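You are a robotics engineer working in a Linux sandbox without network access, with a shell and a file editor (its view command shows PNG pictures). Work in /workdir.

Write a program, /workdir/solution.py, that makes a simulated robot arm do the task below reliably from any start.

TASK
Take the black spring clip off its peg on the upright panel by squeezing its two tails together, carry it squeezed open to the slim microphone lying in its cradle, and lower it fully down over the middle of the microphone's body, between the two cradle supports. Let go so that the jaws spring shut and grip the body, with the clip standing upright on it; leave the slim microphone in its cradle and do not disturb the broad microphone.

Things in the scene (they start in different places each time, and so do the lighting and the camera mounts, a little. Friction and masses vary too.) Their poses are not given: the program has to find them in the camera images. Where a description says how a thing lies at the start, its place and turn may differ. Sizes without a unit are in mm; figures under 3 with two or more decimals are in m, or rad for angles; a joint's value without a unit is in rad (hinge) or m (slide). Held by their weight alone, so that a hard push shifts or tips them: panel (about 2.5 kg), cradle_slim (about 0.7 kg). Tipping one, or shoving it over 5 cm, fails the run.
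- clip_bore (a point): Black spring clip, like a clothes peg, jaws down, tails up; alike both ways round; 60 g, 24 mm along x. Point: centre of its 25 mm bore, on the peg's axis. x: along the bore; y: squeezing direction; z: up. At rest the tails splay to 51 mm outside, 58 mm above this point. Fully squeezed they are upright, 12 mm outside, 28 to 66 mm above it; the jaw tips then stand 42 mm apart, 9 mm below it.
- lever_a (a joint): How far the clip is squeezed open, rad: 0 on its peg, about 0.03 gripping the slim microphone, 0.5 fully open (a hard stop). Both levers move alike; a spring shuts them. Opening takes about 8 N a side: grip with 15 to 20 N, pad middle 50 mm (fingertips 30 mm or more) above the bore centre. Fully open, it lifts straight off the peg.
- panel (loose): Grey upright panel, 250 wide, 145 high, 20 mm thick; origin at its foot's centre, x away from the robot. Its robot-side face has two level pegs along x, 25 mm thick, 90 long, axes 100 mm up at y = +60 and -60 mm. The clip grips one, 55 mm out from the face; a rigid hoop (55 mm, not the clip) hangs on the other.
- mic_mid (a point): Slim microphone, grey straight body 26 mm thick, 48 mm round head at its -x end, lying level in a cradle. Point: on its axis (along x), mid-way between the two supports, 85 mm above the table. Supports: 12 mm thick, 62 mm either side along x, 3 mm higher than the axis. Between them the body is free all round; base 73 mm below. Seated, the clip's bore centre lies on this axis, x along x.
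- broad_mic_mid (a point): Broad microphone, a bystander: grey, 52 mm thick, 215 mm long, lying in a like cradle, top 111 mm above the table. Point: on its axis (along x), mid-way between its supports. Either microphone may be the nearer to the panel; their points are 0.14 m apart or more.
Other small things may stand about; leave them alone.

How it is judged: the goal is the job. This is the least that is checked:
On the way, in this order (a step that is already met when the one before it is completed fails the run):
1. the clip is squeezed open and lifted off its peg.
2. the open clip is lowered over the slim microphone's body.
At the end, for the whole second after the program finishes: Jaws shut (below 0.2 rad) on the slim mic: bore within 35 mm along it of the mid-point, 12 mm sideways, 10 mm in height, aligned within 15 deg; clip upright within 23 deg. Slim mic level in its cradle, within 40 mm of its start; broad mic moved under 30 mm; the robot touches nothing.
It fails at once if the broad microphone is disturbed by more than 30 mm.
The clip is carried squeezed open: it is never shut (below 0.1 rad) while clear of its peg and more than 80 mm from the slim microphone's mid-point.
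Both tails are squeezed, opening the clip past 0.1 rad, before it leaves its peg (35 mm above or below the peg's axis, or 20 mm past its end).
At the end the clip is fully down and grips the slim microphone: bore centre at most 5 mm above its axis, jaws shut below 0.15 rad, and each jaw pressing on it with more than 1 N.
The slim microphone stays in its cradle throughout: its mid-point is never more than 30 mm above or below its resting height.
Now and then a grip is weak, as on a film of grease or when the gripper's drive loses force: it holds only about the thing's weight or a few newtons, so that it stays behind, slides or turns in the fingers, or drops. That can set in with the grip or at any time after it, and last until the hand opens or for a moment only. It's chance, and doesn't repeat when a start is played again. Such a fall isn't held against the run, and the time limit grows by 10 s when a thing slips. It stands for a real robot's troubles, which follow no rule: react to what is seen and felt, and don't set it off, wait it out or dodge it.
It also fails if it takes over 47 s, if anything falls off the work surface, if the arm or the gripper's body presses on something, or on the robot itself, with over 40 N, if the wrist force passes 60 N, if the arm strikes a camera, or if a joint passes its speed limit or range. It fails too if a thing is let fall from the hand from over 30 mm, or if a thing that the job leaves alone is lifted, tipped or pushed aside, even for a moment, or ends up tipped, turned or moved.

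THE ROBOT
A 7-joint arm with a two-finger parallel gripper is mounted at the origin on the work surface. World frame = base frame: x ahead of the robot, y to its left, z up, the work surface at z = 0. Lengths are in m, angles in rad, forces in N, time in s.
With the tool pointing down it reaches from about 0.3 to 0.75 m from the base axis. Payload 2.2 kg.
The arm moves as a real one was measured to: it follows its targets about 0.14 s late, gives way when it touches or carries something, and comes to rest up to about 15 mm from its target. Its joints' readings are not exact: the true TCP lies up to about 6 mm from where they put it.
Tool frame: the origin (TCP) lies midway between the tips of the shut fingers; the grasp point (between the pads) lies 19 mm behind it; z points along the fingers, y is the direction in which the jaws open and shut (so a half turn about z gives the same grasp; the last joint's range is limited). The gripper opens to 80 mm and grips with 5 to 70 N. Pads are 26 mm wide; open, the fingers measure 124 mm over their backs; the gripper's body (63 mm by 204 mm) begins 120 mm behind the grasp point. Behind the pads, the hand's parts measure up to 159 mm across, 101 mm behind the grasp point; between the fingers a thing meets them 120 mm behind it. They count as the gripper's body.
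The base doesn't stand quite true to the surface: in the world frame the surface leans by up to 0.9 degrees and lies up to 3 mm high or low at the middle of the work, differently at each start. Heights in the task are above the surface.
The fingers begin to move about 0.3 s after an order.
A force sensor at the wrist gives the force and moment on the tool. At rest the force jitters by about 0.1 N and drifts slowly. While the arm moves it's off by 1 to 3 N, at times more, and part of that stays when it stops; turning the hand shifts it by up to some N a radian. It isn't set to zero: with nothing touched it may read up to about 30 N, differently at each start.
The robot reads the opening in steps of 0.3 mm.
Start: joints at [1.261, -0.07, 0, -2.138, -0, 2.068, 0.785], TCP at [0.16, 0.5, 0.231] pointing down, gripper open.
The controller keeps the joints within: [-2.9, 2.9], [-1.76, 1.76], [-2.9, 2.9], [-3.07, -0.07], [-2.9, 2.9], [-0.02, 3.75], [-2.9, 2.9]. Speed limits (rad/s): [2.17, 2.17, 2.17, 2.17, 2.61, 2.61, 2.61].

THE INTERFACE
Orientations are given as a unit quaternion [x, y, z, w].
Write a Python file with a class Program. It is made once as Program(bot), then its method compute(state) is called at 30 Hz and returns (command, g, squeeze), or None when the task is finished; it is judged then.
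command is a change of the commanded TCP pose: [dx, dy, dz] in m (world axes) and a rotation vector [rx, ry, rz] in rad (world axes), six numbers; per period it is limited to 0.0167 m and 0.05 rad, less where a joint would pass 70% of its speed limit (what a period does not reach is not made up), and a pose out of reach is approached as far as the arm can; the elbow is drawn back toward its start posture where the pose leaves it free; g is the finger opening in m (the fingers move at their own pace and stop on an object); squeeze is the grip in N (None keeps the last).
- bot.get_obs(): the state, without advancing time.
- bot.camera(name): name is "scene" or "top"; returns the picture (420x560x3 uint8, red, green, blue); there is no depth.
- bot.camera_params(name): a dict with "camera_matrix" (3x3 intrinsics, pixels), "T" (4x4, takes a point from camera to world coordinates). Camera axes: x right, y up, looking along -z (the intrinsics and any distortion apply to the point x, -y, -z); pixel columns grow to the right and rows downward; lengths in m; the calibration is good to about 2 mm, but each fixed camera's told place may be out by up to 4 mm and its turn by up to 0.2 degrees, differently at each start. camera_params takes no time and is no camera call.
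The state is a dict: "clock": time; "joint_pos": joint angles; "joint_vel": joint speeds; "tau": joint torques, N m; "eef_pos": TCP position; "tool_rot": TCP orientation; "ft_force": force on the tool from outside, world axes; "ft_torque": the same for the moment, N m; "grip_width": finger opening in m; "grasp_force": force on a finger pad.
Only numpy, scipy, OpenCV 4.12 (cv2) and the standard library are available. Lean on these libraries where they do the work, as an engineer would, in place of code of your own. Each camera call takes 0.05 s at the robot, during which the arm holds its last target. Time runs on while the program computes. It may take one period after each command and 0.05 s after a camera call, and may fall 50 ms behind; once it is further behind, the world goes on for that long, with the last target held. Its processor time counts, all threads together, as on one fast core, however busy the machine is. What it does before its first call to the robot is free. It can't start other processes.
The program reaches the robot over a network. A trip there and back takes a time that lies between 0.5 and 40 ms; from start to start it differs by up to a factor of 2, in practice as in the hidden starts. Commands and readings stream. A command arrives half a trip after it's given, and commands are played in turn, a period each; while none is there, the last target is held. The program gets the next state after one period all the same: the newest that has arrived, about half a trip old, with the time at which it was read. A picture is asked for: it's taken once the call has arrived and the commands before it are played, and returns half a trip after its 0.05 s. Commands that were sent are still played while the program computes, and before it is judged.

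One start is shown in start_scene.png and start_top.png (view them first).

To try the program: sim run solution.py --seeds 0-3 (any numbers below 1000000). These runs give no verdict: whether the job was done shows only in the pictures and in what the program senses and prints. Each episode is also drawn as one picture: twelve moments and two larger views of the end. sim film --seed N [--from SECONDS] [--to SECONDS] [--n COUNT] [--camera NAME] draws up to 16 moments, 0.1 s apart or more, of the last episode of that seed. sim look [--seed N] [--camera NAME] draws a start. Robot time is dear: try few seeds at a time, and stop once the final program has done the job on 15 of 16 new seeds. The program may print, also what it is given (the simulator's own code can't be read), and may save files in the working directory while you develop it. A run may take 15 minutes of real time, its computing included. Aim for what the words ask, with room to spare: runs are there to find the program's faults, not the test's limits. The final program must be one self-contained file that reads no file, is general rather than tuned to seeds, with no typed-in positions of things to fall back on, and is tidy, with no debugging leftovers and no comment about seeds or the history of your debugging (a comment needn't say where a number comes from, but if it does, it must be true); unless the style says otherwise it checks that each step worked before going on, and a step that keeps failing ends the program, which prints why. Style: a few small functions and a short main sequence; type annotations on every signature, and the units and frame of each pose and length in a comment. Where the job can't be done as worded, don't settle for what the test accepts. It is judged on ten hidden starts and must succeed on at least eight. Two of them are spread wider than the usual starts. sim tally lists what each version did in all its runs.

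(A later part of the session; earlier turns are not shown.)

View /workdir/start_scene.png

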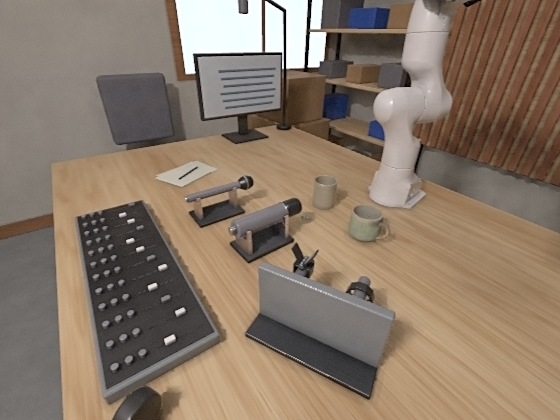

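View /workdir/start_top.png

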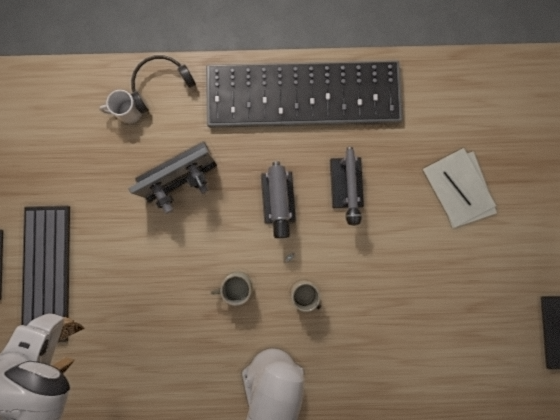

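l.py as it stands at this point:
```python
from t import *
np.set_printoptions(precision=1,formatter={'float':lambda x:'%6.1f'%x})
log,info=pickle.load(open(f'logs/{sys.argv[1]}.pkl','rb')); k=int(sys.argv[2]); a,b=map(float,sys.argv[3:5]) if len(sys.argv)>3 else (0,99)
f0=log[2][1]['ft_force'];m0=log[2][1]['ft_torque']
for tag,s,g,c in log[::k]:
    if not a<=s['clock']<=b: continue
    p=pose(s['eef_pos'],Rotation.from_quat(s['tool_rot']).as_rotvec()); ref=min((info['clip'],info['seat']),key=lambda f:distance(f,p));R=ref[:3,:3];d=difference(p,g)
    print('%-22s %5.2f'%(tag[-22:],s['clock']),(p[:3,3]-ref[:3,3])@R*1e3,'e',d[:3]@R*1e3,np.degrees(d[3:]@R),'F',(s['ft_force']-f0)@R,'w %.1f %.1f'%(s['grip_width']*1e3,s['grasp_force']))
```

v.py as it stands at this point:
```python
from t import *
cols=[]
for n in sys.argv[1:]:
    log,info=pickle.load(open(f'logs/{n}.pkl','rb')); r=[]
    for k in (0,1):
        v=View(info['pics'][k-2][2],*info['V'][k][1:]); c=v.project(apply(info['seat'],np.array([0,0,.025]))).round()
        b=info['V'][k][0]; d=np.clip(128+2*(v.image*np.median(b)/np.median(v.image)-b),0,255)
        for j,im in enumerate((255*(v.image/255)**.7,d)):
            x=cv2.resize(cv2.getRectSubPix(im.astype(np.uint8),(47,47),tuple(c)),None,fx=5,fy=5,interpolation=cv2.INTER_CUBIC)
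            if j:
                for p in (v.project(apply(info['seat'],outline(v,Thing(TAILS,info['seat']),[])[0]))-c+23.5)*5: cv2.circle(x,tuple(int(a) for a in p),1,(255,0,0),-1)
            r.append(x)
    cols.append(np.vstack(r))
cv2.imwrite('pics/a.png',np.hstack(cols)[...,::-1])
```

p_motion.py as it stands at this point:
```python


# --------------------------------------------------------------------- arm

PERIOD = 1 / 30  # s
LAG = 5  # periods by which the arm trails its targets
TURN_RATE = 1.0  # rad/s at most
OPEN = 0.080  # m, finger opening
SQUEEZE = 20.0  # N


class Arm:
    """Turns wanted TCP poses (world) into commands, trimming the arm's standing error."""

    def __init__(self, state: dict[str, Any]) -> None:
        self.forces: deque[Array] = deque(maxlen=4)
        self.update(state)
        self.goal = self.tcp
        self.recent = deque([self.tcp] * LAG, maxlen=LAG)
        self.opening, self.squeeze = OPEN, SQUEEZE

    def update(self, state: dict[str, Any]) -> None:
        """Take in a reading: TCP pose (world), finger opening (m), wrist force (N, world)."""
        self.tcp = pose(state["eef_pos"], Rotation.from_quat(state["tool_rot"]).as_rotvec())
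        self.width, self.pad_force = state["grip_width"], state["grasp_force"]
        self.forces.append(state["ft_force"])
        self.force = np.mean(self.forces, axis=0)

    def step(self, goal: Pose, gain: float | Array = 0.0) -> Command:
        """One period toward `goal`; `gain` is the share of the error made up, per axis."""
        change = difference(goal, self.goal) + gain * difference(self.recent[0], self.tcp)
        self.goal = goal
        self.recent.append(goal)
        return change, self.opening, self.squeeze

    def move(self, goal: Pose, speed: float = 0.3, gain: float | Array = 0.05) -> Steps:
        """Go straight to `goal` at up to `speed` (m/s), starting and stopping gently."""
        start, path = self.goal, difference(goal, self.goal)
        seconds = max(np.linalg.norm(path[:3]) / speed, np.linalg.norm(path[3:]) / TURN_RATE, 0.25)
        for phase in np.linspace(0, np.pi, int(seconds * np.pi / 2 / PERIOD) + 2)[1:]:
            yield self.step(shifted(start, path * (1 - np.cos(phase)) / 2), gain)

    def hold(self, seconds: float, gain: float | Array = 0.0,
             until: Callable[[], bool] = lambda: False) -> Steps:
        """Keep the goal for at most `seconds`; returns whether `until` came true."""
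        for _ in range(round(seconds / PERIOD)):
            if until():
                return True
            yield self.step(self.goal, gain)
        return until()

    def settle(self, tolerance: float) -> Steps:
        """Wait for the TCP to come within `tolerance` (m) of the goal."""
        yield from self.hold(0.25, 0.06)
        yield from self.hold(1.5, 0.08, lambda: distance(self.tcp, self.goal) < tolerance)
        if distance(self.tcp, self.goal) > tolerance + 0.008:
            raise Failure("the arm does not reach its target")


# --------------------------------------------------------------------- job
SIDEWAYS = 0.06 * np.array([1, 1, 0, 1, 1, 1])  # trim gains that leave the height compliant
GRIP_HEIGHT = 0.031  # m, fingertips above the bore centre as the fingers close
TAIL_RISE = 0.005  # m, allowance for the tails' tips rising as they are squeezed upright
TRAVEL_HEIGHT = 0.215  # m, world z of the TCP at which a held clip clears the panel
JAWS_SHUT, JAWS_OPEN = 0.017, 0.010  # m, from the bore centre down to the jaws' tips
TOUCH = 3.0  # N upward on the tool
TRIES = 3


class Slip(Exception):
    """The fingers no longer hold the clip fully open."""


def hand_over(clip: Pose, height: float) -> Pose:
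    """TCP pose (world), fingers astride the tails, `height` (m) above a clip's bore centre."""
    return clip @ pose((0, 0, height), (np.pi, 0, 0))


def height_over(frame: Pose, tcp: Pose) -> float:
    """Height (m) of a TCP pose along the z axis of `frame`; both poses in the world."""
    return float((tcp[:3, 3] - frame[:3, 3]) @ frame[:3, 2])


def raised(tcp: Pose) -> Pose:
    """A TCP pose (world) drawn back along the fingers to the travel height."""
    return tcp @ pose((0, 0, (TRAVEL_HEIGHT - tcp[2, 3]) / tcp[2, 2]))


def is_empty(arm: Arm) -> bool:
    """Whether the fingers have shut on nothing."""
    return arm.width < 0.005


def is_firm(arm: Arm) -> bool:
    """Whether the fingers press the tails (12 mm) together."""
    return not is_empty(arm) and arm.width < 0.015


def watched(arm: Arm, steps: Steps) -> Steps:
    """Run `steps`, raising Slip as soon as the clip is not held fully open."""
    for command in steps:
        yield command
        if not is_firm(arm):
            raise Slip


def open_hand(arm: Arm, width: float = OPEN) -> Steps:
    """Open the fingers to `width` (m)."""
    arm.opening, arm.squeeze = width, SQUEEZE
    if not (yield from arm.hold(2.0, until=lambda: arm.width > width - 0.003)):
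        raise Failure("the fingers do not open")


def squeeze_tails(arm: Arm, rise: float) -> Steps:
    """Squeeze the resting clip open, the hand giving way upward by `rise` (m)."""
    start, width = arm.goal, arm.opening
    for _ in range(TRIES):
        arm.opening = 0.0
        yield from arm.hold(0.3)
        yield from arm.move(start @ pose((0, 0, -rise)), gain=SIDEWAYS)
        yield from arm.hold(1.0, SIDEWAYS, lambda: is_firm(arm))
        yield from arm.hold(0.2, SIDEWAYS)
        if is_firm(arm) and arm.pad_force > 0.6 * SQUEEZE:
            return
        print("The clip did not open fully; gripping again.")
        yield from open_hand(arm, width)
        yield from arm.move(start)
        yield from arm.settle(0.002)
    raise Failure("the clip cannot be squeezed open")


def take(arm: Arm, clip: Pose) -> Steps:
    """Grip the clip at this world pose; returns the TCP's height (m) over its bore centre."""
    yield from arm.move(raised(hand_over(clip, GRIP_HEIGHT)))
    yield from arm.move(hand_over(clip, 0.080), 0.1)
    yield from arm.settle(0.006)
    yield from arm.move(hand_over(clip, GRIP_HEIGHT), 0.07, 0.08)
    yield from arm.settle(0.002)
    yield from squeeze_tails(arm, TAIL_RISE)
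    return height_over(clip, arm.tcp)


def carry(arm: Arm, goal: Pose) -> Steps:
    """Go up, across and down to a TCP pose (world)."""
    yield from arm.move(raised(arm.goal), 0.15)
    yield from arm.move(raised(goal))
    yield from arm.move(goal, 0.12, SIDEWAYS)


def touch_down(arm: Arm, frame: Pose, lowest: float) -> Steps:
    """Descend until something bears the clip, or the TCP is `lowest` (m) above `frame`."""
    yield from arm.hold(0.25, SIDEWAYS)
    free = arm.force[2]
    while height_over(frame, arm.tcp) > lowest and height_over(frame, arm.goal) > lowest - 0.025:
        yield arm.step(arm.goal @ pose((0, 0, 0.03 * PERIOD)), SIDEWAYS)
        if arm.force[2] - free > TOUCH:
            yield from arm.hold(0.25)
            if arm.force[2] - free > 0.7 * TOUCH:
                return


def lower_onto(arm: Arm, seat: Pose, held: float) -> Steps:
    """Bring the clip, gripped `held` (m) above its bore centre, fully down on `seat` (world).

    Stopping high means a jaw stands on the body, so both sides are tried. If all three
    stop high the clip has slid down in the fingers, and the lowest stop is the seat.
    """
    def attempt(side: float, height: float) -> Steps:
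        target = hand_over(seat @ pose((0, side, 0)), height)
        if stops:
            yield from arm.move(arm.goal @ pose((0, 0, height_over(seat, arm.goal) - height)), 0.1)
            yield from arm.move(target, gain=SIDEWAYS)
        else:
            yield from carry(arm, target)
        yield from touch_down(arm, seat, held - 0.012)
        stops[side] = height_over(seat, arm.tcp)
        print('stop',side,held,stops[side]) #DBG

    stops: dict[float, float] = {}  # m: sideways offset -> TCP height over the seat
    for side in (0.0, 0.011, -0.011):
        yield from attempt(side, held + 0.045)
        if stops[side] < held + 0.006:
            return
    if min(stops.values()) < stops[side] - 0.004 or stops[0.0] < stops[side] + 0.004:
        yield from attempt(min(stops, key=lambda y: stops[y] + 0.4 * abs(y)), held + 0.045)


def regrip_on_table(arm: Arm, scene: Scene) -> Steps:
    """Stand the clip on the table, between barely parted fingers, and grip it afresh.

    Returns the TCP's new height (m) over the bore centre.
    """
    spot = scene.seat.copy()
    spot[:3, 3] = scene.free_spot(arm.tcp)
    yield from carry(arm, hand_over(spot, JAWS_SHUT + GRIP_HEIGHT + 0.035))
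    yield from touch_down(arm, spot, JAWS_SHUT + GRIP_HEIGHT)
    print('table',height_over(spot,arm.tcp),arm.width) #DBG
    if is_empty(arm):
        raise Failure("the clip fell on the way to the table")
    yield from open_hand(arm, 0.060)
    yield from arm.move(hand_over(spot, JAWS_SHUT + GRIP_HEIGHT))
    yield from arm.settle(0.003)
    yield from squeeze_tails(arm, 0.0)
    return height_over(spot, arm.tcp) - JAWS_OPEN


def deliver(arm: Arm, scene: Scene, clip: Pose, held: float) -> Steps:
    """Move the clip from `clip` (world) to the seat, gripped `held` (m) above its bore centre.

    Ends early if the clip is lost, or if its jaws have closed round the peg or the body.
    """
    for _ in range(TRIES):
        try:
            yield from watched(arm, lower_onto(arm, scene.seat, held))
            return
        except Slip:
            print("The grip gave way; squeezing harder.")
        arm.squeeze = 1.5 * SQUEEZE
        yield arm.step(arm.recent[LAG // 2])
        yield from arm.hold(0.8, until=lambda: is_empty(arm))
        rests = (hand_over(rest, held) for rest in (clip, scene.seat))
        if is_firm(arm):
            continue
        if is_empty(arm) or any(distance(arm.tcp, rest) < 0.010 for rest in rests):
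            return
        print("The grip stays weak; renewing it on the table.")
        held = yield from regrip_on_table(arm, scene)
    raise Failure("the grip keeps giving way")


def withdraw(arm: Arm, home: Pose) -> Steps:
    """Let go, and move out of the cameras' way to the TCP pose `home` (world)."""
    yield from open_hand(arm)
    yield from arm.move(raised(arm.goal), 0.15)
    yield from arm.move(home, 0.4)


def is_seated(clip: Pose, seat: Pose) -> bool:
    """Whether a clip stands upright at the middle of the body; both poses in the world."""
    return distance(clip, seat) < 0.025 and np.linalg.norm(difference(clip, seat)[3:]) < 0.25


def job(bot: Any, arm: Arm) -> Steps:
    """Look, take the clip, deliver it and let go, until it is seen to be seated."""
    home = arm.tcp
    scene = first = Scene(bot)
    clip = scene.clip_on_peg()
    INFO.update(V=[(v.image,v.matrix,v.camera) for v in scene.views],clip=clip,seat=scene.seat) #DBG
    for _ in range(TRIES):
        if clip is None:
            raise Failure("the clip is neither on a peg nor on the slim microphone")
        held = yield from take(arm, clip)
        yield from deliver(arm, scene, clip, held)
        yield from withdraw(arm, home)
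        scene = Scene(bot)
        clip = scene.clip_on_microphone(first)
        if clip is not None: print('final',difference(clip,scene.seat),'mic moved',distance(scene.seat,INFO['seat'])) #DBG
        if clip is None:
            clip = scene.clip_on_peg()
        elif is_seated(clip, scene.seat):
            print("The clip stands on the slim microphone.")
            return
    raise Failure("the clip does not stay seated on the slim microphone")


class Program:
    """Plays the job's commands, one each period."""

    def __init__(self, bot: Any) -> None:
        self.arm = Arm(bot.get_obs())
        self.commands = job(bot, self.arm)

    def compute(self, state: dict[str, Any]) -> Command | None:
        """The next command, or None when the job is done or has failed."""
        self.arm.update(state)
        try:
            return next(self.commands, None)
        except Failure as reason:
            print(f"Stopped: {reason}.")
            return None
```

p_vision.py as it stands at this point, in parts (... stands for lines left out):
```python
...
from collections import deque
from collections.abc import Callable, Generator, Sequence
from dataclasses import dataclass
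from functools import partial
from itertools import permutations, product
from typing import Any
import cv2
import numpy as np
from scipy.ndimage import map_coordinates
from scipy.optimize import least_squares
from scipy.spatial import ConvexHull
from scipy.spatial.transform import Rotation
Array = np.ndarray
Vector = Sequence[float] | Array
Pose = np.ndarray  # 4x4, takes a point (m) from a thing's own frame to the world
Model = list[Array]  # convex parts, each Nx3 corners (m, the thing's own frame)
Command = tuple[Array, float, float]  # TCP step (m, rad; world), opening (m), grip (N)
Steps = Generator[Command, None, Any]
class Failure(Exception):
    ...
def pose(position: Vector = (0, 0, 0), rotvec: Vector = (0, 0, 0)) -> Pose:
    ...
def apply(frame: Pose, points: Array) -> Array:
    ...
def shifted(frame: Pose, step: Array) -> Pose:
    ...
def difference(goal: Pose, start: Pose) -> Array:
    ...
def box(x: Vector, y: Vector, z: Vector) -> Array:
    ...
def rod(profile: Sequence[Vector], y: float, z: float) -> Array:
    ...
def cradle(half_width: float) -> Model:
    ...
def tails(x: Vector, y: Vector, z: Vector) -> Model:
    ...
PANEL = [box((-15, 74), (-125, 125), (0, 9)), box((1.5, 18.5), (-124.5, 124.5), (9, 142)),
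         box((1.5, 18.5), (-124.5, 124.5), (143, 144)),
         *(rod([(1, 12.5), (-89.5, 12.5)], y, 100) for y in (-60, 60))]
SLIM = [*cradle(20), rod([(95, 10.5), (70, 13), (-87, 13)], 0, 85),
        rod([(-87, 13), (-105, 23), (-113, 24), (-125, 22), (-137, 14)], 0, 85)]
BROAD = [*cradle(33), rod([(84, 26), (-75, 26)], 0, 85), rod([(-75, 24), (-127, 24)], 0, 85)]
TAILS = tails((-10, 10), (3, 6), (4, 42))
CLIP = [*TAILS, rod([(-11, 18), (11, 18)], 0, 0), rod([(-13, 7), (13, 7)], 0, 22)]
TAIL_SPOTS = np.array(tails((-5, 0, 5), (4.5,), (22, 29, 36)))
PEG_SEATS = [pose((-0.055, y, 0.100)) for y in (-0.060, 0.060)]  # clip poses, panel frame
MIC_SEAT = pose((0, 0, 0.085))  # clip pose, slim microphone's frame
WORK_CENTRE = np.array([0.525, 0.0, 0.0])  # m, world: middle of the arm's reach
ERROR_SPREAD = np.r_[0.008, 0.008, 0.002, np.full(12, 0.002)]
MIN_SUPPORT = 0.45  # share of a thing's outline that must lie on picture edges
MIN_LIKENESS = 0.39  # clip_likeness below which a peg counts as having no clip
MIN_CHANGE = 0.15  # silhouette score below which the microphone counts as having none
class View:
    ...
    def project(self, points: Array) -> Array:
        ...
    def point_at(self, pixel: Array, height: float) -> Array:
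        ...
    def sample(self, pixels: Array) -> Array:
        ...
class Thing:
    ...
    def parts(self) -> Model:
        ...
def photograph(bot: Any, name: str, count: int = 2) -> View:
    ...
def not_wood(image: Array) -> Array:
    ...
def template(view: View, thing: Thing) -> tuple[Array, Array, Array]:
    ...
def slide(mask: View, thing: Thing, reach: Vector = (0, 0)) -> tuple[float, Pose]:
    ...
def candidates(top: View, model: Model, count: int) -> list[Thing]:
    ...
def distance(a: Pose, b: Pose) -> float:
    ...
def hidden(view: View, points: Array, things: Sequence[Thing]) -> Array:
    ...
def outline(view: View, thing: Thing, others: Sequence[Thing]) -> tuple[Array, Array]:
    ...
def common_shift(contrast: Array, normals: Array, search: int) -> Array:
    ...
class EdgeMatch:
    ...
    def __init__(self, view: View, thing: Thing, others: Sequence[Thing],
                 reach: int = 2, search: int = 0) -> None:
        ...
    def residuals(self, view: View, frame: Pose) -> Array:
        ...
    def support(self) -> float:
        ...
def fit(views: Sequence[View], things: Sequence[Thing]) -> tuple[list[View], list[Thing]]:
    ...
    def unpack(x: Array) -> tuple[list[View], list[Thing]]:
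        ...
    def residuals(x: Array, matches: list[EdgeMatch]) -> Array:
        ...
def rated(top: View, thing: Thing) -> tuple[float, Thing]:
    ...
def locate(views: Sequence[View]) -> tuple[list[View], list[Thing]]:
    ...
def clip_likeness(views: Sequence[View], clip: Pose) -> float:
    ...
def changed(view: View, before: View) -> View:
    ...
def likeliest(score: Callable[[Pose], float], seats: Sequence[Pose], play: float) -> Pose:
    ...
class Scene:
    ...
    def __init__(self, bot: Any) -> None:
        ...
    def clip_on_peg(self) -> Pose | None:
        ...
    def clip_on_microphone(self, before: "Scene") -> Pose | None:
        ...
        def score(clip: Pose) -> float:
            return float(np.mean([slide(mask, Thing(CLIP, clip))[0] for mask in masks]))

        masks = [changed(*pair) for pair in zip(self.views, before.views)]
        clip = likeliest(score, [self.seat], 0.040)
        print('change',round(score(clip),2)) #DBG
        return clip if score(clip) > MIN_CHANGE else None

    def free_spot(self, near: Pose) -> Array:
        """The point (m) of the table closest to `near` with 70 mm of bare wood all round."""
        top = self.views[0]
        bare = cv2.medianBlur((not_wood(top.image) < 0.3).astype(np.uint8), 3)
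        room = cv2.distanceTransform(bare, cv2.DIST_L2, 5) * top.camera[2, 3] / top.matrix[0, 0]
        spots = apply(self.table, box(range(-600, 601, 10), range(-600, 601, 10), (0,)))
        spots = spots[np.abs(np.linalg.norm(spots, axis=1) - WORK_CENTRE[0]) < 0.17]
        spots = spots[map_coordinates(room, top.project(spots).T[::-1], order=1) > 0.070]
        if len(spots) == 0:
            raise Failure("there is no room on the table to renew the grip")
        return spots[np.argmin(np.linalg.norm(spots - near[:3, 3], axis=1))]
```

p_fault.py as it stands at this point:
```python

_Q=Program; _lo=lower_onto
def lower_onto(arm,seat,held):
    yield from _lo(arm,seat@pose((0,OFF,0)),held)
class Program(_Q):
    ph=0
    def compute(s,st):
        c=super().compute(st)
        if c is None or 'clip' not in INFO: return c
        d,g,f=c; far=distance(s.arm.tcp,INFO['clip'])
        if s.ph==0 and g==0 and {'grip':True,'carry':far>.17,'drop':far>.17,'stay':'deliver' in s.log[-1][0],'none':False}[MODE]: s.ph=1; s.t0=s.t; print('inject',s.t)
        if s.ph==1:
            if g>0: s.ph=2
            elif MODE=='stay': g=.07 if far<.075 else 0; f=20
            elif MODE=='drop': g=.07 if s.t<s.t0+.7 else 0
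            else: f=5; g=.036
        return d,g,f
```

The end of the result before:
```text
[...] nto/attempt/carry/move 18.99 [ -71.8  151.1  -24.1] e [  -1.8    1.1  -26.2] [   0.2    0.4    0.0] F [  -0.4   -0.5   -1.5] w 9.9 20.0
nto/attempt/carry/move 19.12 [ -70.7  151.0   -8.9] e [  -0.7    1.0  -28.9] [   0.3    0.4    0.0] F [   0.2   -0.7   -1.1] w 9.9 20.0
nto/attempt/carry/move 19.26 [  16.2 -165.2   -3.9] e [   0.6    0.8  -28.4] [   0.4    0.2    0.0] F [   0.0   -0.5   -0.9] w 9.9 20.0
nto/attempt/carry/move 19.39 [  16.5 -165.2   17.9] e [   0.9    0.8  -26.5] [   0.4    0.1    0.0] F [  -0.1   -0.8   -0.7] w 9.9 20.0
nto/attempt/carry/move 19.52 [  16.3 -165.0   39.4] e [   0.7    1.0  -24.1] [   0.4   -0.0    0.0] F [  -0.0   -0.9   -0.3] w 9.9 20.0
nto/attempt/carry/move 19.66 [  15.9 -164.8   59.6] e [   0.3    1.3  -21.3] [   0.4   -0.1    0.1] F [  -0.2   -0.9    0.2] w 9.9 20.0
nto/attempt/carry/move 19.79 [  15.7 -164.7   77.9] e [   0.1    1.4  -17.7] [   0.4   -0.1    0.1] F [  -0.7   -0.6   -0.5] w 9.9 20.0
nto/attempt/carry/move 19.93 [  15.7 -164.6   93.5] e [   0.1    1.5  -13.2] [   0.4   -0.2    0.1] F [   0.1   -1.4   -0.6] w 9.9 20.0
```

```bash
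cd /workdir; python3 - <<'E'
m=open('p_motion.py').read()
m=m.replace("GRIP_HEIGHT = 0.031","GRIP_HEIGHT = 0.033")
a=m.index("def squeeze_tails");b=m.index("def withdraw")
m=m[:a]+'''def touch_down(arm: Arm, frame: Pose, lowest: float, free: float) -> Steps:
    """Descend until the upward force exceeds its `free` value (N); returns whether it did.

    The TCP goes no lower than `lowest` (m) over the world pose `frame`.
    """
    while height_over(frame, arm.tcp) > lowest and height_over(frame, arm.goal) > lowest - 0.030:
        if arm.force[2] - free > TOUCH:
            yield from arm.hold(0.25)
            if arm.force[2] - free > 0.6 * TOUCH:
                return True
        yield arm.step(arm.goal @ pose((0, 0, TOUCH_SPEED * PERIOD)), SIDEWAYS)
    return False


def squeeze_tails(arm: Arm, clip: Pose, rise: float) -> Steps:
    """Squeeze open the clip resting at this world pose, the hand giving way by `rise` (m).

    The grip counts once it bears a light press onto the clip's rest without sliding.
    Returns the TCP's height (m) over the bore centre.
    """
    start, width = arm.goal, arm.opening
    for _ in range(TRIES):
        yield from arm.settle(0.002)
        arm.opening = 0.0
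        yield from arm.hold(0.3)
        free = arm.force[2]
        yield from arm.move(start @ pose((0, 0, -rise)), gain=SIDEWAYS)
        if (yield from arm.hold(1.0, SIDEWAYS, lambda: is_firm(arm))):
            h0=height_over(clip, arm.tcp) #DBG
            bears = yield from touch_down(arm, clip, height_over(clip, arm.tcp) - 0.005, free)
            print('press',bears,round(h0*1e3,1),round(height_over(clip, arm.tcp)*1e3,1)) #DBG
            if bears and is_firm(arm) and arm.pad_force > 0.6 * SQUEEZE:
                return height_over(clip, arm.tcp)
        print("The grip is not sound; gripping again.")
        yield from open_hand(arm, width)
        yield from arm.move(start)
    raise Failure("no sound grip holds the clip open")


def take(arm: Arm, clip: Pose) -> Steps:
    """Grip the clip at this world pose; returns the TCP's height (m) over its bore centre."""
    yield from arm.move(raised(hand_over(clip, GRIP_HEIGHT)))
    yield from arm.move(hand_over(clip, GRIP_HEIGHT + APPROACH), 0.1)
    yield from arm.settle(0.006)
    yield from arm.move(hand_over(clip, GRIP_HEIGHT), 0.07, 0.08)
    return (yield from squeeze_tails(arm, clip, TAIL_RISE))


def set_down(arm: Arm, rest: Pose, held: float, overtravel: float) -> Steps:
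    """Carry the clip, gripped `held` (m) over its bore centre, to the world pose `rest`.

    Stops on touch or `overtravel` (m) too low; returns how high (m) the clip stopped.
    """
    above = hand_over(rest, held + APPROACH)
    yield from arm.move(raised(arm.goal), 0.15)
    yield from arm.move(raised(above))
    yield from arm.move(above, 0.12, SIDEWAYS)
    yield from arm.hold(0.25, SIDEWAYS)
    yield from touch_down(arm, rest, held - overtravel, arm.force[2])
    print('stop',round((height_over(rest, arm.tcp) - held)*1e3,1)) #DBG
    return height_over(rest, arm.tcp) - held


def lower_onto(arm: Arm, seat: Pose, held: float) -> Steps:
    """Bring the clip, gripped `held` (m) over its bore centre, fully down on `seat` (world).

    Stopping high means a jaw stands on the body, so both sides are tried. If all three
    stop high the clip has slid down in the fingers, and the lowest stop is the seat.
    """
    stops = {}  # m: sideways offset -> height of the stop, the middle being favoured
    for side in (0.0, 0.011, -0.011):
        excess = yield from set_down(arm, seat @ pose((0, side, 0)), held, 0.012)
        if excess < 0.007:
            return
        stops[side] = excess + 0.4 * abs(side)
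    yield from set_down(arm, seat @ pose((0, min(stops, key=stops.get), 0)), held, 0.012)


def regrip_on_table(arm: Arm, scene: Scene) -> Steps:
    """Stand the clip on the table, between barely parted fingers, and grip it afresh.

    Returns the TCP's new height (m) over the bore centre, or None if the clip is gone.
    """
    spot = scene.free_spot(arm.tcp)
    standing = spot @ pose((0, 0, JAWS_SHUT))
    yield from set_down(arm, standing, GRIP_HEIGHT, 0.003)
    if is_empty(arm):
        return None
    yield from open_hand(arm, 0.060)
    yield from arm.move(hand_over(standing, GRIP_HEIGHT))
    return (yield from squeeze_tails(arm, spot @ pose((0, 0, JAWS_OPEN)), 0.0))


def deliver(arm: Arm, scene: Scene, clip: Pose, held: float | None) -> Steps:
    """Move the clip from `clip` (world) to the seat, gripped `held` (m) over its bore centre.

    Ends early if the clip is lost, or if its jaws have closed round the peg or the body.
    """
    for _ in range(TRIES):
        try:
            return (yield from watched(arm, lower_onto(arm, scene.seat, held)))
        except Slip:
            print("The grip gave way; squeezing harder.")
        arm.squeeze = 1.5 * SQUEEZE
        yield arm.step(arm.recent[LAG // 2])
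        yield from arm.hold(0.8, until=lambda: is_empty(arm))
        if is_firm(arm):
            continue
        gaps = [distance(arm.tcp, hand_over(rest, held)) for rest in (clip, scene.seat)]
        if is_empty(arm) or min(gaps) < 0.010:
            return
        print("The grip stays weak; renewing it on the table.")
        held = yield from regrip_on_table(arm, scene)
        if held is None:
            return
    raise Failure("the grip keeps giving way")


'''+m[b:]
m=m.replace("TRIES = 3\n","TOUCH_SPEED = 0.03  # m/s\nAPPROACH = 0.045  # m, height from which the last, slow descent starts\nTRIES = 3\n")
m=m.replace("""        scene = Scene(bot)
        clip = scene.clip_on_m""","""        scene = Scene(bot)
        if distance(scene.seat, first.seat) > 0.030:
            raise Failure("the slim microphone has been moved")
        clip = scene.clip_on_m""")
open('p_motion.py','w').write(m)
s=open('p_vision.py').read()
s=s.replace('''near: Pose) -> Array:
        """The point (m) of the table closest to `near` with 70 mm of bare wood all round."""''','''near: Pose) -> Pose:
        """The pose on the table closest to `near` with 70 mm of bare wood all round."""''')
s=s.replace("        return spots[np.argmin(np.linalg.norm(spots - near[:3, 3], axis=1))]","        closest = spots[np.argmin(np.linalg.norm(spots - near[:3, 3], axis=1))]\n        return pose(closest - self.table[:3, 3]) @ self.table")
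open('p_vision.py','w').write(s)
f=open('p_fault.py').read()
f=f.replace("    yield from _lo(","""    if MODE=='left' and not INFO.get('left'):
        INFO['left']=1; return
    yield from _lo(""").replace("'none':False","'left':False")
open('p_fault.py','w').write(f)
E
mk(){ (cat p_vision.py p_motion.py p_log.py p_fault.py; echo "MODE='$1';OFF=$2") > fault_$1.py; }
mk carry 0.014; mk left 0; cat p_vision.py p_motion.py p_log.py > probe.py
sim run probe.py --seeds 31-34 | grep -v drawn; sim run fault_carry.py --seeds 35| grep -v drawn; sim run fault_left.py --seeds 30| grep -v drawn
```

```text
seed 31: ran (22.82 s, 2.32 s of it while the program computed)
  peaks (forces smoothed over 0.04 s; joint_speed as a share of its limit): {'wrist_N': 6.43, 'joint_speed': 0.46}
  printed:
    press True 41.7 41.9
    stop 1.9
    change 0.5
    final [-0.  0.  0.  0.  0.  0.] mic moved 0.00018364093282519173
    The clip stands on the slim microphone.
    logs/22.pkl
seed 32: ran (21.22 s, 2.57 s of it while the program computed)
  peaks (forces smoothed over 0.04 s; joint_speed as a share of its limit): {'wrist_N': 4.5, 'joint_speed': 0.3}
  printed:
    press True 39.6 39.9
    stop -0.8
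    change 0.47
    final [ 0. -0.  0.  0.  0.  0.] mic moved 0.0010377667429037774
    The clip stands on the slim microphone.
    logs/20.pkl
seed 33: ran (22.27 s, 2.67 s of it while the program computed)
  peaks (forces smoothed over 0.04 s; joint_speed as a share of its limit): {'wrist_N': 7.02, 'joint_speed': 0.33}
  printed:
    press True 41.3 41.7
    stop 0.6
    change 0.53
    final [0. 0. 0. 0. 0. 0.] mic moved 0.0013302176431101735
    The clip stands on the slim microphone.
    logs/23.pkl
seed 34: ran (21.57 s, 2.77 s of it while the program computed)
  peaks (forces smoothed over 0.04 s; joint_speed as a share of its limit): {'wrist_N': 6.42, 'joint_speed': 0.28}
  printed:
    press True 41.4 41.8
    stop 1.0
    change 0.47
    final [0. 0. 0. 0. 0. 0.] mic moved 0.0004807424963354919
    The clip stands on the slim microphone.
    logs/21.pkl
4 run
seed 35: ran (33.03 s, 2.48 s of it while the program computed)
  peaks (forces smoothed over 0.04 s; joint_speed as a share of its limit): {'wrist_N': 6.25, 'joint_speed': 0.53}
  printed:
    press True 41.0 41.3
    inject 10.3
    The grip gave way; squeezing harder.
    The grip stays weak; renewing it on the table.
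    stop 0.7
    press True 44.9 43.3
    stop 0.4
    change 0.48
    final [ 0.003 -0.002 -0.    -0.166  0.112  0.   ] mic moved 0.0008636467470416417
    The clip stands on the slim microphone.
    logs/24.pkl
1 run
seed 30: ran (35.33 s, 3.75 s of it while the program computed)
  peaks (forces smoothed over 0.04 s; joint_speed as a share of its limit): {'wrist_N': 7.23, 'joint_speed': 0.37}
  printed:
    press True 39.4 40.1
    change 0.01
    press True 40.5 41.0
    stop 0.4
    change 0.53
    final [ 0.004 -0.001  0.    -0.095  0.031 -0.001] mic moved 0.0007846028716218885
    The clip stands on the slim microphone.
    logs/25.pkl
1 run
```

```bash
cd /workdir; python3 l.py 24 2 23 27.5 | cut -c12-; python3 v.py 22 20 23 21 24 25 17 18
```

View /workdir/pics/a.png

```text
/touch_down 23.03 [  -9.0   10.3   93.2] e [  -9.0   -3.7   10.0] [   0.0   -0.1   -0.0] F [  -0.3   -0.0   -0.8] w 9.7 20.0
/touch_down 23.10 [  -8.5   10.6   92.8] e [  -8.5   -3.4   11.6] [   0.0   -0.1    0.0] F [  -0.7   -0.1   -0.5] w 9.7 20.0
/touch_down 23.17 [  -8.0   11.0   91.7] e [  -8.0   -3.0   12.5] [   0.0   -0.2    0.0] F [  -0.5   -0.4   -0.3] w 9.7 20.0
/touch_down 23.23 [  -7.4   11.3   90.0] e [  -7.4   -2.7   12.8] [   0.0   -0.2    0.0] F [  -0.5   -0.3   -1.1] w 9.7 20.0
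/touch_down 23.30 [  -6.6   11.7   87.9] e [  -6.6   -2.3   12.7] [   0.0   -0.2    0.0] F [  -0.7   -0.1   -0.9] w 9.7 20.0
/touch_down 23.37 [  -5.8   12.1   85.6] e [  -5.8   -1.9   12.4] [   0.0   -0.1    0.0] F [  -0.4   -0.0   -0.5] w 9.7 20.0
/touch_down 23.43 [  -4.9   12.4   83.3] e [  -4.9   -1.6   12.0] [  -0.0   -0.1    0.0] F [  -0.6   -0.2   -0.5] w 9.7 20.0
/touch_down 23.50 [  -4.0   12.8   80.9] e [  -4.0   -1.2   11.7] [  -0.0   -0.1    0.1] F [  -0.2   -0.0   -0.5] w 9.7 20.0
/touch_down 23.57 [  -3.2   13.1   78.7] e [  -3.2   -0.9   11.4] [  -0.1   -0.1    0.1] F [  -0.4    0.3   -0.3] w 9.7 20.0
/touch_down 23.63 [  -2.5   13.4   76.6] e [  -2.5   -0.6   11.3] [  -0.1   -0.1    0.1] F [  -0.8    0.4   -0.3] w 9.7 20.0
/touch_down 23.70 [  -1.9   13.6   74.5] e [  -1.9   -0.4   11.3] [  -0.1   -0.1    0.1] F [  -0.6   -0.2   -0.5] w 9.7 20.0
/touch_down 23.77 [  -1.4   13.8   72.6] e [  -1.4   -0.2   11.3] [  -0.1   -0.0    0.1] F [  -0.6    0.1   -0.8] w 9.7 20.0
/touch_down 23.83 [  -1.0   13.9   70.7] e [  -1.0   -0.1   11.4] [  -0.1   -0.0    0.1] F [  -0.7    0.3   -0.6] w 9.7 20.0
/touch_down 23.90 [  -0.6   14.1   68.9] e [  -0.6    0.1   11.6] [  -0.1   -0.0    0.1] F [  -0.3    0.1   -0.4] w 9.7 20.0
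/touch_down 23.97 [  -0.1   14.3   67.1] e [  -0.1    0.3   11.8] [  -0.1   -0.0    0.1] F [  -0.6    0.0   -0.5] w 9.7 20.0
/touch_down 24.03 [   0.3   14.4   65.3] e [   0.3    0.4   12.0] [  -0.2   -0.0    0.1] F [  -0.4   -0.1   -0.4] w 9.7 20.0
/touch_down 24.10 [   0.7   14.6   63.5] e [   0.7    0.6   12.3] [  -0.2   -0.1    0.1] F [  -0.2   -0.3   -0.1] w 9.7 20.0
/touch_down 24.17 [   1.1   14.6   62.0] e [   1.1    0.6   12.7] [  -0.2   -0.1    0.1] F [  -0.4   -0.4    0.3] w 9.7 20.0
/touch_down 24.23 [   1.5   14.6   60.7] e [   1.5    0.6   13.4] [  -0.2   -0.1    0.0] F [  -0.3   -1.0    1.0] w 9.9 20.0
/touch_down 24.30 [   1.8   14.1   59.6] e [   1.8    0.1   14.4] [  -0.2   -0.0   -0.0] F [  -0.6   -1.1    1.0] w 9.9 20.0
/touch_down 24.37 [   2.2   13.6   58.5] e [   2.2   -0.4   15.2] [  -0.2   -0.0   -0.1] F [  -0.5   -1.6    0.9] w 9.9 20.0
/touch_down 24.43 [   2.6   13.1   57.1] e [   2.6   -0.9   15.9] [  -0.2   -0.0   -0.1] F [  -0.0   -1.9    1.3] w 9.9 20.0
/touch_down 24.50 [   3.0   12.7   55.4] e [   3.0   -1.3   16.2] [  -0.2    0.0   -0.1] F [  -0.2   -1.9    1.1] w 9.9 20.0
/touch_down 24.57 [   3.4   12.3   53.4] e [   3.4   -1.7   16.2] [  -0.3    0.1   -0.2] F [  -0.4   -2.0    0.5] w 9.9 20.0
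/touch_down 24.63 [   3.7   12.1   51.1] e [   3.7   -1.9   15.8] [  -0.3    0.1   -0.2] F [  -0.2   -1.9    0.3] w 9.9 20.0
/touch_down 24.70 [   3.7   12.2   48.3] e [   3.7   -1.8   15.1] [  -0.3    0.1   -0.1] F [  -0.3   -1.1   -0.5] w 9.9 20.0
/touch_down 24.77 [   3.6   12.7   45.5] e [   3.6   -1.3   14.2] [  -0.3    0.1   -0.1] F [  -0.2   -0.8   -0.5] w 9.7 20.0
/touch_down 24.83 [   3.9   13.9   43.7] e [   3.9   -0.1   14.4] [  -0.2   -0.0   -0.0] F [  -1.2   -1.2    4.7] w 9.9 20.1
h_down/hold 24.90 [   3.8   14.3   43.6] e [   3.8    0.3   14.4] [  -0.2   -0.0    0.0] F [  -1.0   -2.2    4.0] w 9.9 20.1
h_down/hold 24.97 [   3.9   14.2   43.6] e [   3.9    0.2   14.4] [  -0.2   -0.1    0.0] F [  -1.4   -1.7    4.8] w 9.9 20.1
h_down/hold 25.03 [   3.9   14.2   43.6] e [   3.9    0.2   14.4] [  -0.2   -0.1    0.0] F [  -1.6   -1.8    4.7] w 9.9 20.1
h_down/hold 25.10 [   3.9   14.2   43.6] e [   3.9    0.2   14.4] [  -0.2   -0.1    0.0] F [  -1.4   -1.8    4.8] w 9.9 20.1
n_hand/hold 25.17 [   3.9   14.2   43.6] e [   3.9    0.2   14.4] [  -0.2   -0.1    0.0] F [  -1.5   -1.7    4.7] w 9.9 20.1
n_hand/hold 25.23 [   3.9   14.2   43.6] e [   3.9    0.2   14.4] [  -0.2   -0.1    0.0] F [  -1.5   -1.9    4.8] w 9.9 20.1
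n_hand/hold 25.30 [   3.9   14.2   43.6] e [   3.9    0.2   14.4] [  -0.2   -0.1    0.0] F [  -1.5   -1.8    4.8] w 9.9 20.1
n_hand/hold 25.37 [   3.9   14.2   43.6] e [   3.9    0.2   14.4] [  -0.2   -0.1    0.0] F [  -1.6   -1.7    4.8] w 9.9 20.1
n_hand/hold 25.43 [   3.9   14.2   43.6] e [   3.9    0.2   14.4] [  -0.2   -0.1    0.0] F [  -1.6   -1.7    4.8] w 9.9 20.1
n_hand/hold 25.50 [   4.0   14.5   43.6] e [   4.0    0.5   14.4] [  -0.2   -0.1    0.0] F [  -1.0   -0.8    2.7] w 12.8 4.7
n_hand/hold 25.57 [   3.9   15.2   43.3] e [   3.9    1.2   14.0] [  -0.1   -0.2    0.1] F [  -0.5   -1.0    1.3] w 18.5 3.9
n_hand/hold 25.63 [   3.6   15.5   42.5] e [   3.6    1.5   13.2] [  -0.1   -0.2    0.1] F [  -0.5   -1.1    0.8] w 25.0 3.3
n_hand/hold 25.70 [   3.3   15.6   41.7] e [   3.3    1.6   12.5] [  -0.1   -0.2    0.2] F [   0.1   -1.2    1.5] w 31.5 2.9
n_hand/hold 25.77 [   3.2   15.7   41.3] e [   3.2    1.7   12.0] [  -0.1   -0.2    0.2] F [  -0.1   -1.1    1.4] w 38.3 2.5
n_hand/hold 25.83 [   3.1   15.7   41.0] e [   3.1    1.7   11.7] [  -0.1   -0.2    0.2] F [   0.0   -0.7    0.5] w 44.9 0.5
n_hand/hold 25.90 [   3.0   16.1   40.5] e [   3.0    2.1   11.3] [  -0.1   -0.2    0.2] F [  -0.4   -0.4   -0.0] w 51.4 0.0
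n_hand/hold 25.97 [   2.8   16.6   40.0] e [   2.8    2.6   10.7] [  -0.1   -0.2    0.2] F [  -0.5   -0.2   -0.0] w 58.2 0.0
n_hand/hold 26.03 [   2.6   17.0   39.5] e [   2.6    3.0   10.2] [  -0.1   -0.2    0.3] F [  -0.5   -0.2    0.2] w 64.8 0.0
n_hand/hold 26.10 [   2.5   17.3   39.2] e [   2.5    3.3    9.9] [  -0.1   -0.2    0.3] F [  -0.1    0.1    0.2] w 71.6 0.0
ve          26.17 [   2.4   17.4   39.0] e [   2.4    3.4    9.5] [  -0.1   -0.2    0.3] F [  -0.2   -0.1    0.2] w 77.5 0.0
ve          26.23 [   2.4   17.4   39.0] e [   2.4    3.4    7.6] [  -0.1   -0.2    0.3] F [  -0.3   -0.1    0.2] w 79.2 0.0
ve          26.30 [   2.5   17.3   39.0] e [   2.5    3.3    3.8] [  -0.1   -0.2    0.3] F [  -0.3   -0.0    0.1] w 79.8 0.0
ve          26.37 [   2.6   17.1   39.0] e [   2.6    3.1   -1.7] [  -0.1   -0.2    0.3] F [  -0.3   -0.1   -0.1] w 80.1 0.0
ve          26.43 [   2.7   16.8   39.0] e [   2.7    2.8   -8.6] [  -0.1   -0.2    0.3] F [  -0.4    0.0    0.1] w 80.1 0.0
ve          26.50 [   2.9   16.5   39.1] e [   2.9    2.5  -16.6] [  -0.1   -0.2    0.2] F [  -0.3    0.1   -0.7] w 80.1 0.0
ve          26.57 [   3.5   16.5   40.5] e [   3.5    2.5  -24.3] [  -0.0   -0.3    0.2] F [  -0.1    0.1   -0.5] w 80.1 0.0
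ve          26.63 [   3.9   16.4   44.2] e [   3.9    2.4  -30.2] [   0.0   -0.3    0.2] F [  -0.1   -0.1   -1.3] w 80.1 0.0
ve          26.70 [   4.0   16.3   50.7] e [   4.0    2.3  -33.6] [   0.0   -0.3    0.2] F [  -0.4   -0.1   -1.0] w 80.1 0.0
ve          26.77 [   4.0   16.2   59.8] e [   4.0    2.2  -34.1] [   0.0   -0.2    0.1] F [  -0.9   -0.1   -1.1] w 80.1 0.0
ve          26.83 [   3.9   16.2   70.8] e [   3.9    2.2  -32.1] [   0.1   -0.2    0.1] F [  -0.5   -0.2   -1.1] w 80.1 0.0
ve          26.90 [   3.6   16.1   82.8] e [   3.6    2.1  -28.2] [   0.1   -0.2    0.1] F [   0.4   -0.4   -0.9] w 80.1 0.0
ve          26.97 [   3.2   16.0   94.8] e [   3.2    2.0  -23.2] [   0.2   -0.3    0.1] F [  -0.0    0.1   -0.6] w 80.1 0.0
ve          27.03 [   2.6   15.8  106.0] e [   2.6    1.8  -17.5] [   0.2   -0.3    0.1] F [  -0.0    0.1    0.4] w 80.1 0.0
ve          27.10 [   2.0   15.6  115.6] e [   2.0    1.6  -11.6] [   0.3   -0.4    0.1] F [  -0.6    0.2   -0.3] w 80.1 0.0
ve          27.17 [   1.4   15.4  123.2] e [   1.4    1.4   -5.9] [   0.3   -0.4    0.1] F [  -0.9    0.2    0.5] w 80.1 0.0
ve          27.23 [   1.0   15.2  128.6] e [   1.2    1.1   -0.7] [   0.3   -0.4    0.1] F [  -0.3   -0.1    0.7] w 80.1 0.0
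ve          27.30 [   0.7   15.1  131.7] e [   2.7    0.3    2.3] [   0.3   -0.4   -0.2] F [  -0.3   -0.3    0.6] w 80.1 0.0
ve          27.37 [   0.4   15.1  132.7] e [   5.9   -1.1    3.2] [   0.3   -0.4   -0.7] F [  -0.4    0.1    0.3] w 80.1 0.0
ve          27.43 [  -0.3   15.5  132.5] e [  10.4   -2.7    3.0] [   0.3   -0.3   -1.5] F [  -0.5   -0.3   -0.3] w 80.1 0.0
ve          27.50 [  -1.6   16.8  132.3] e [  16.2   -4.3    2.7] [   0.3   -0.1   -2.3] F [  -0.4   -0.5   -0.3] w 80.1 0.0
```

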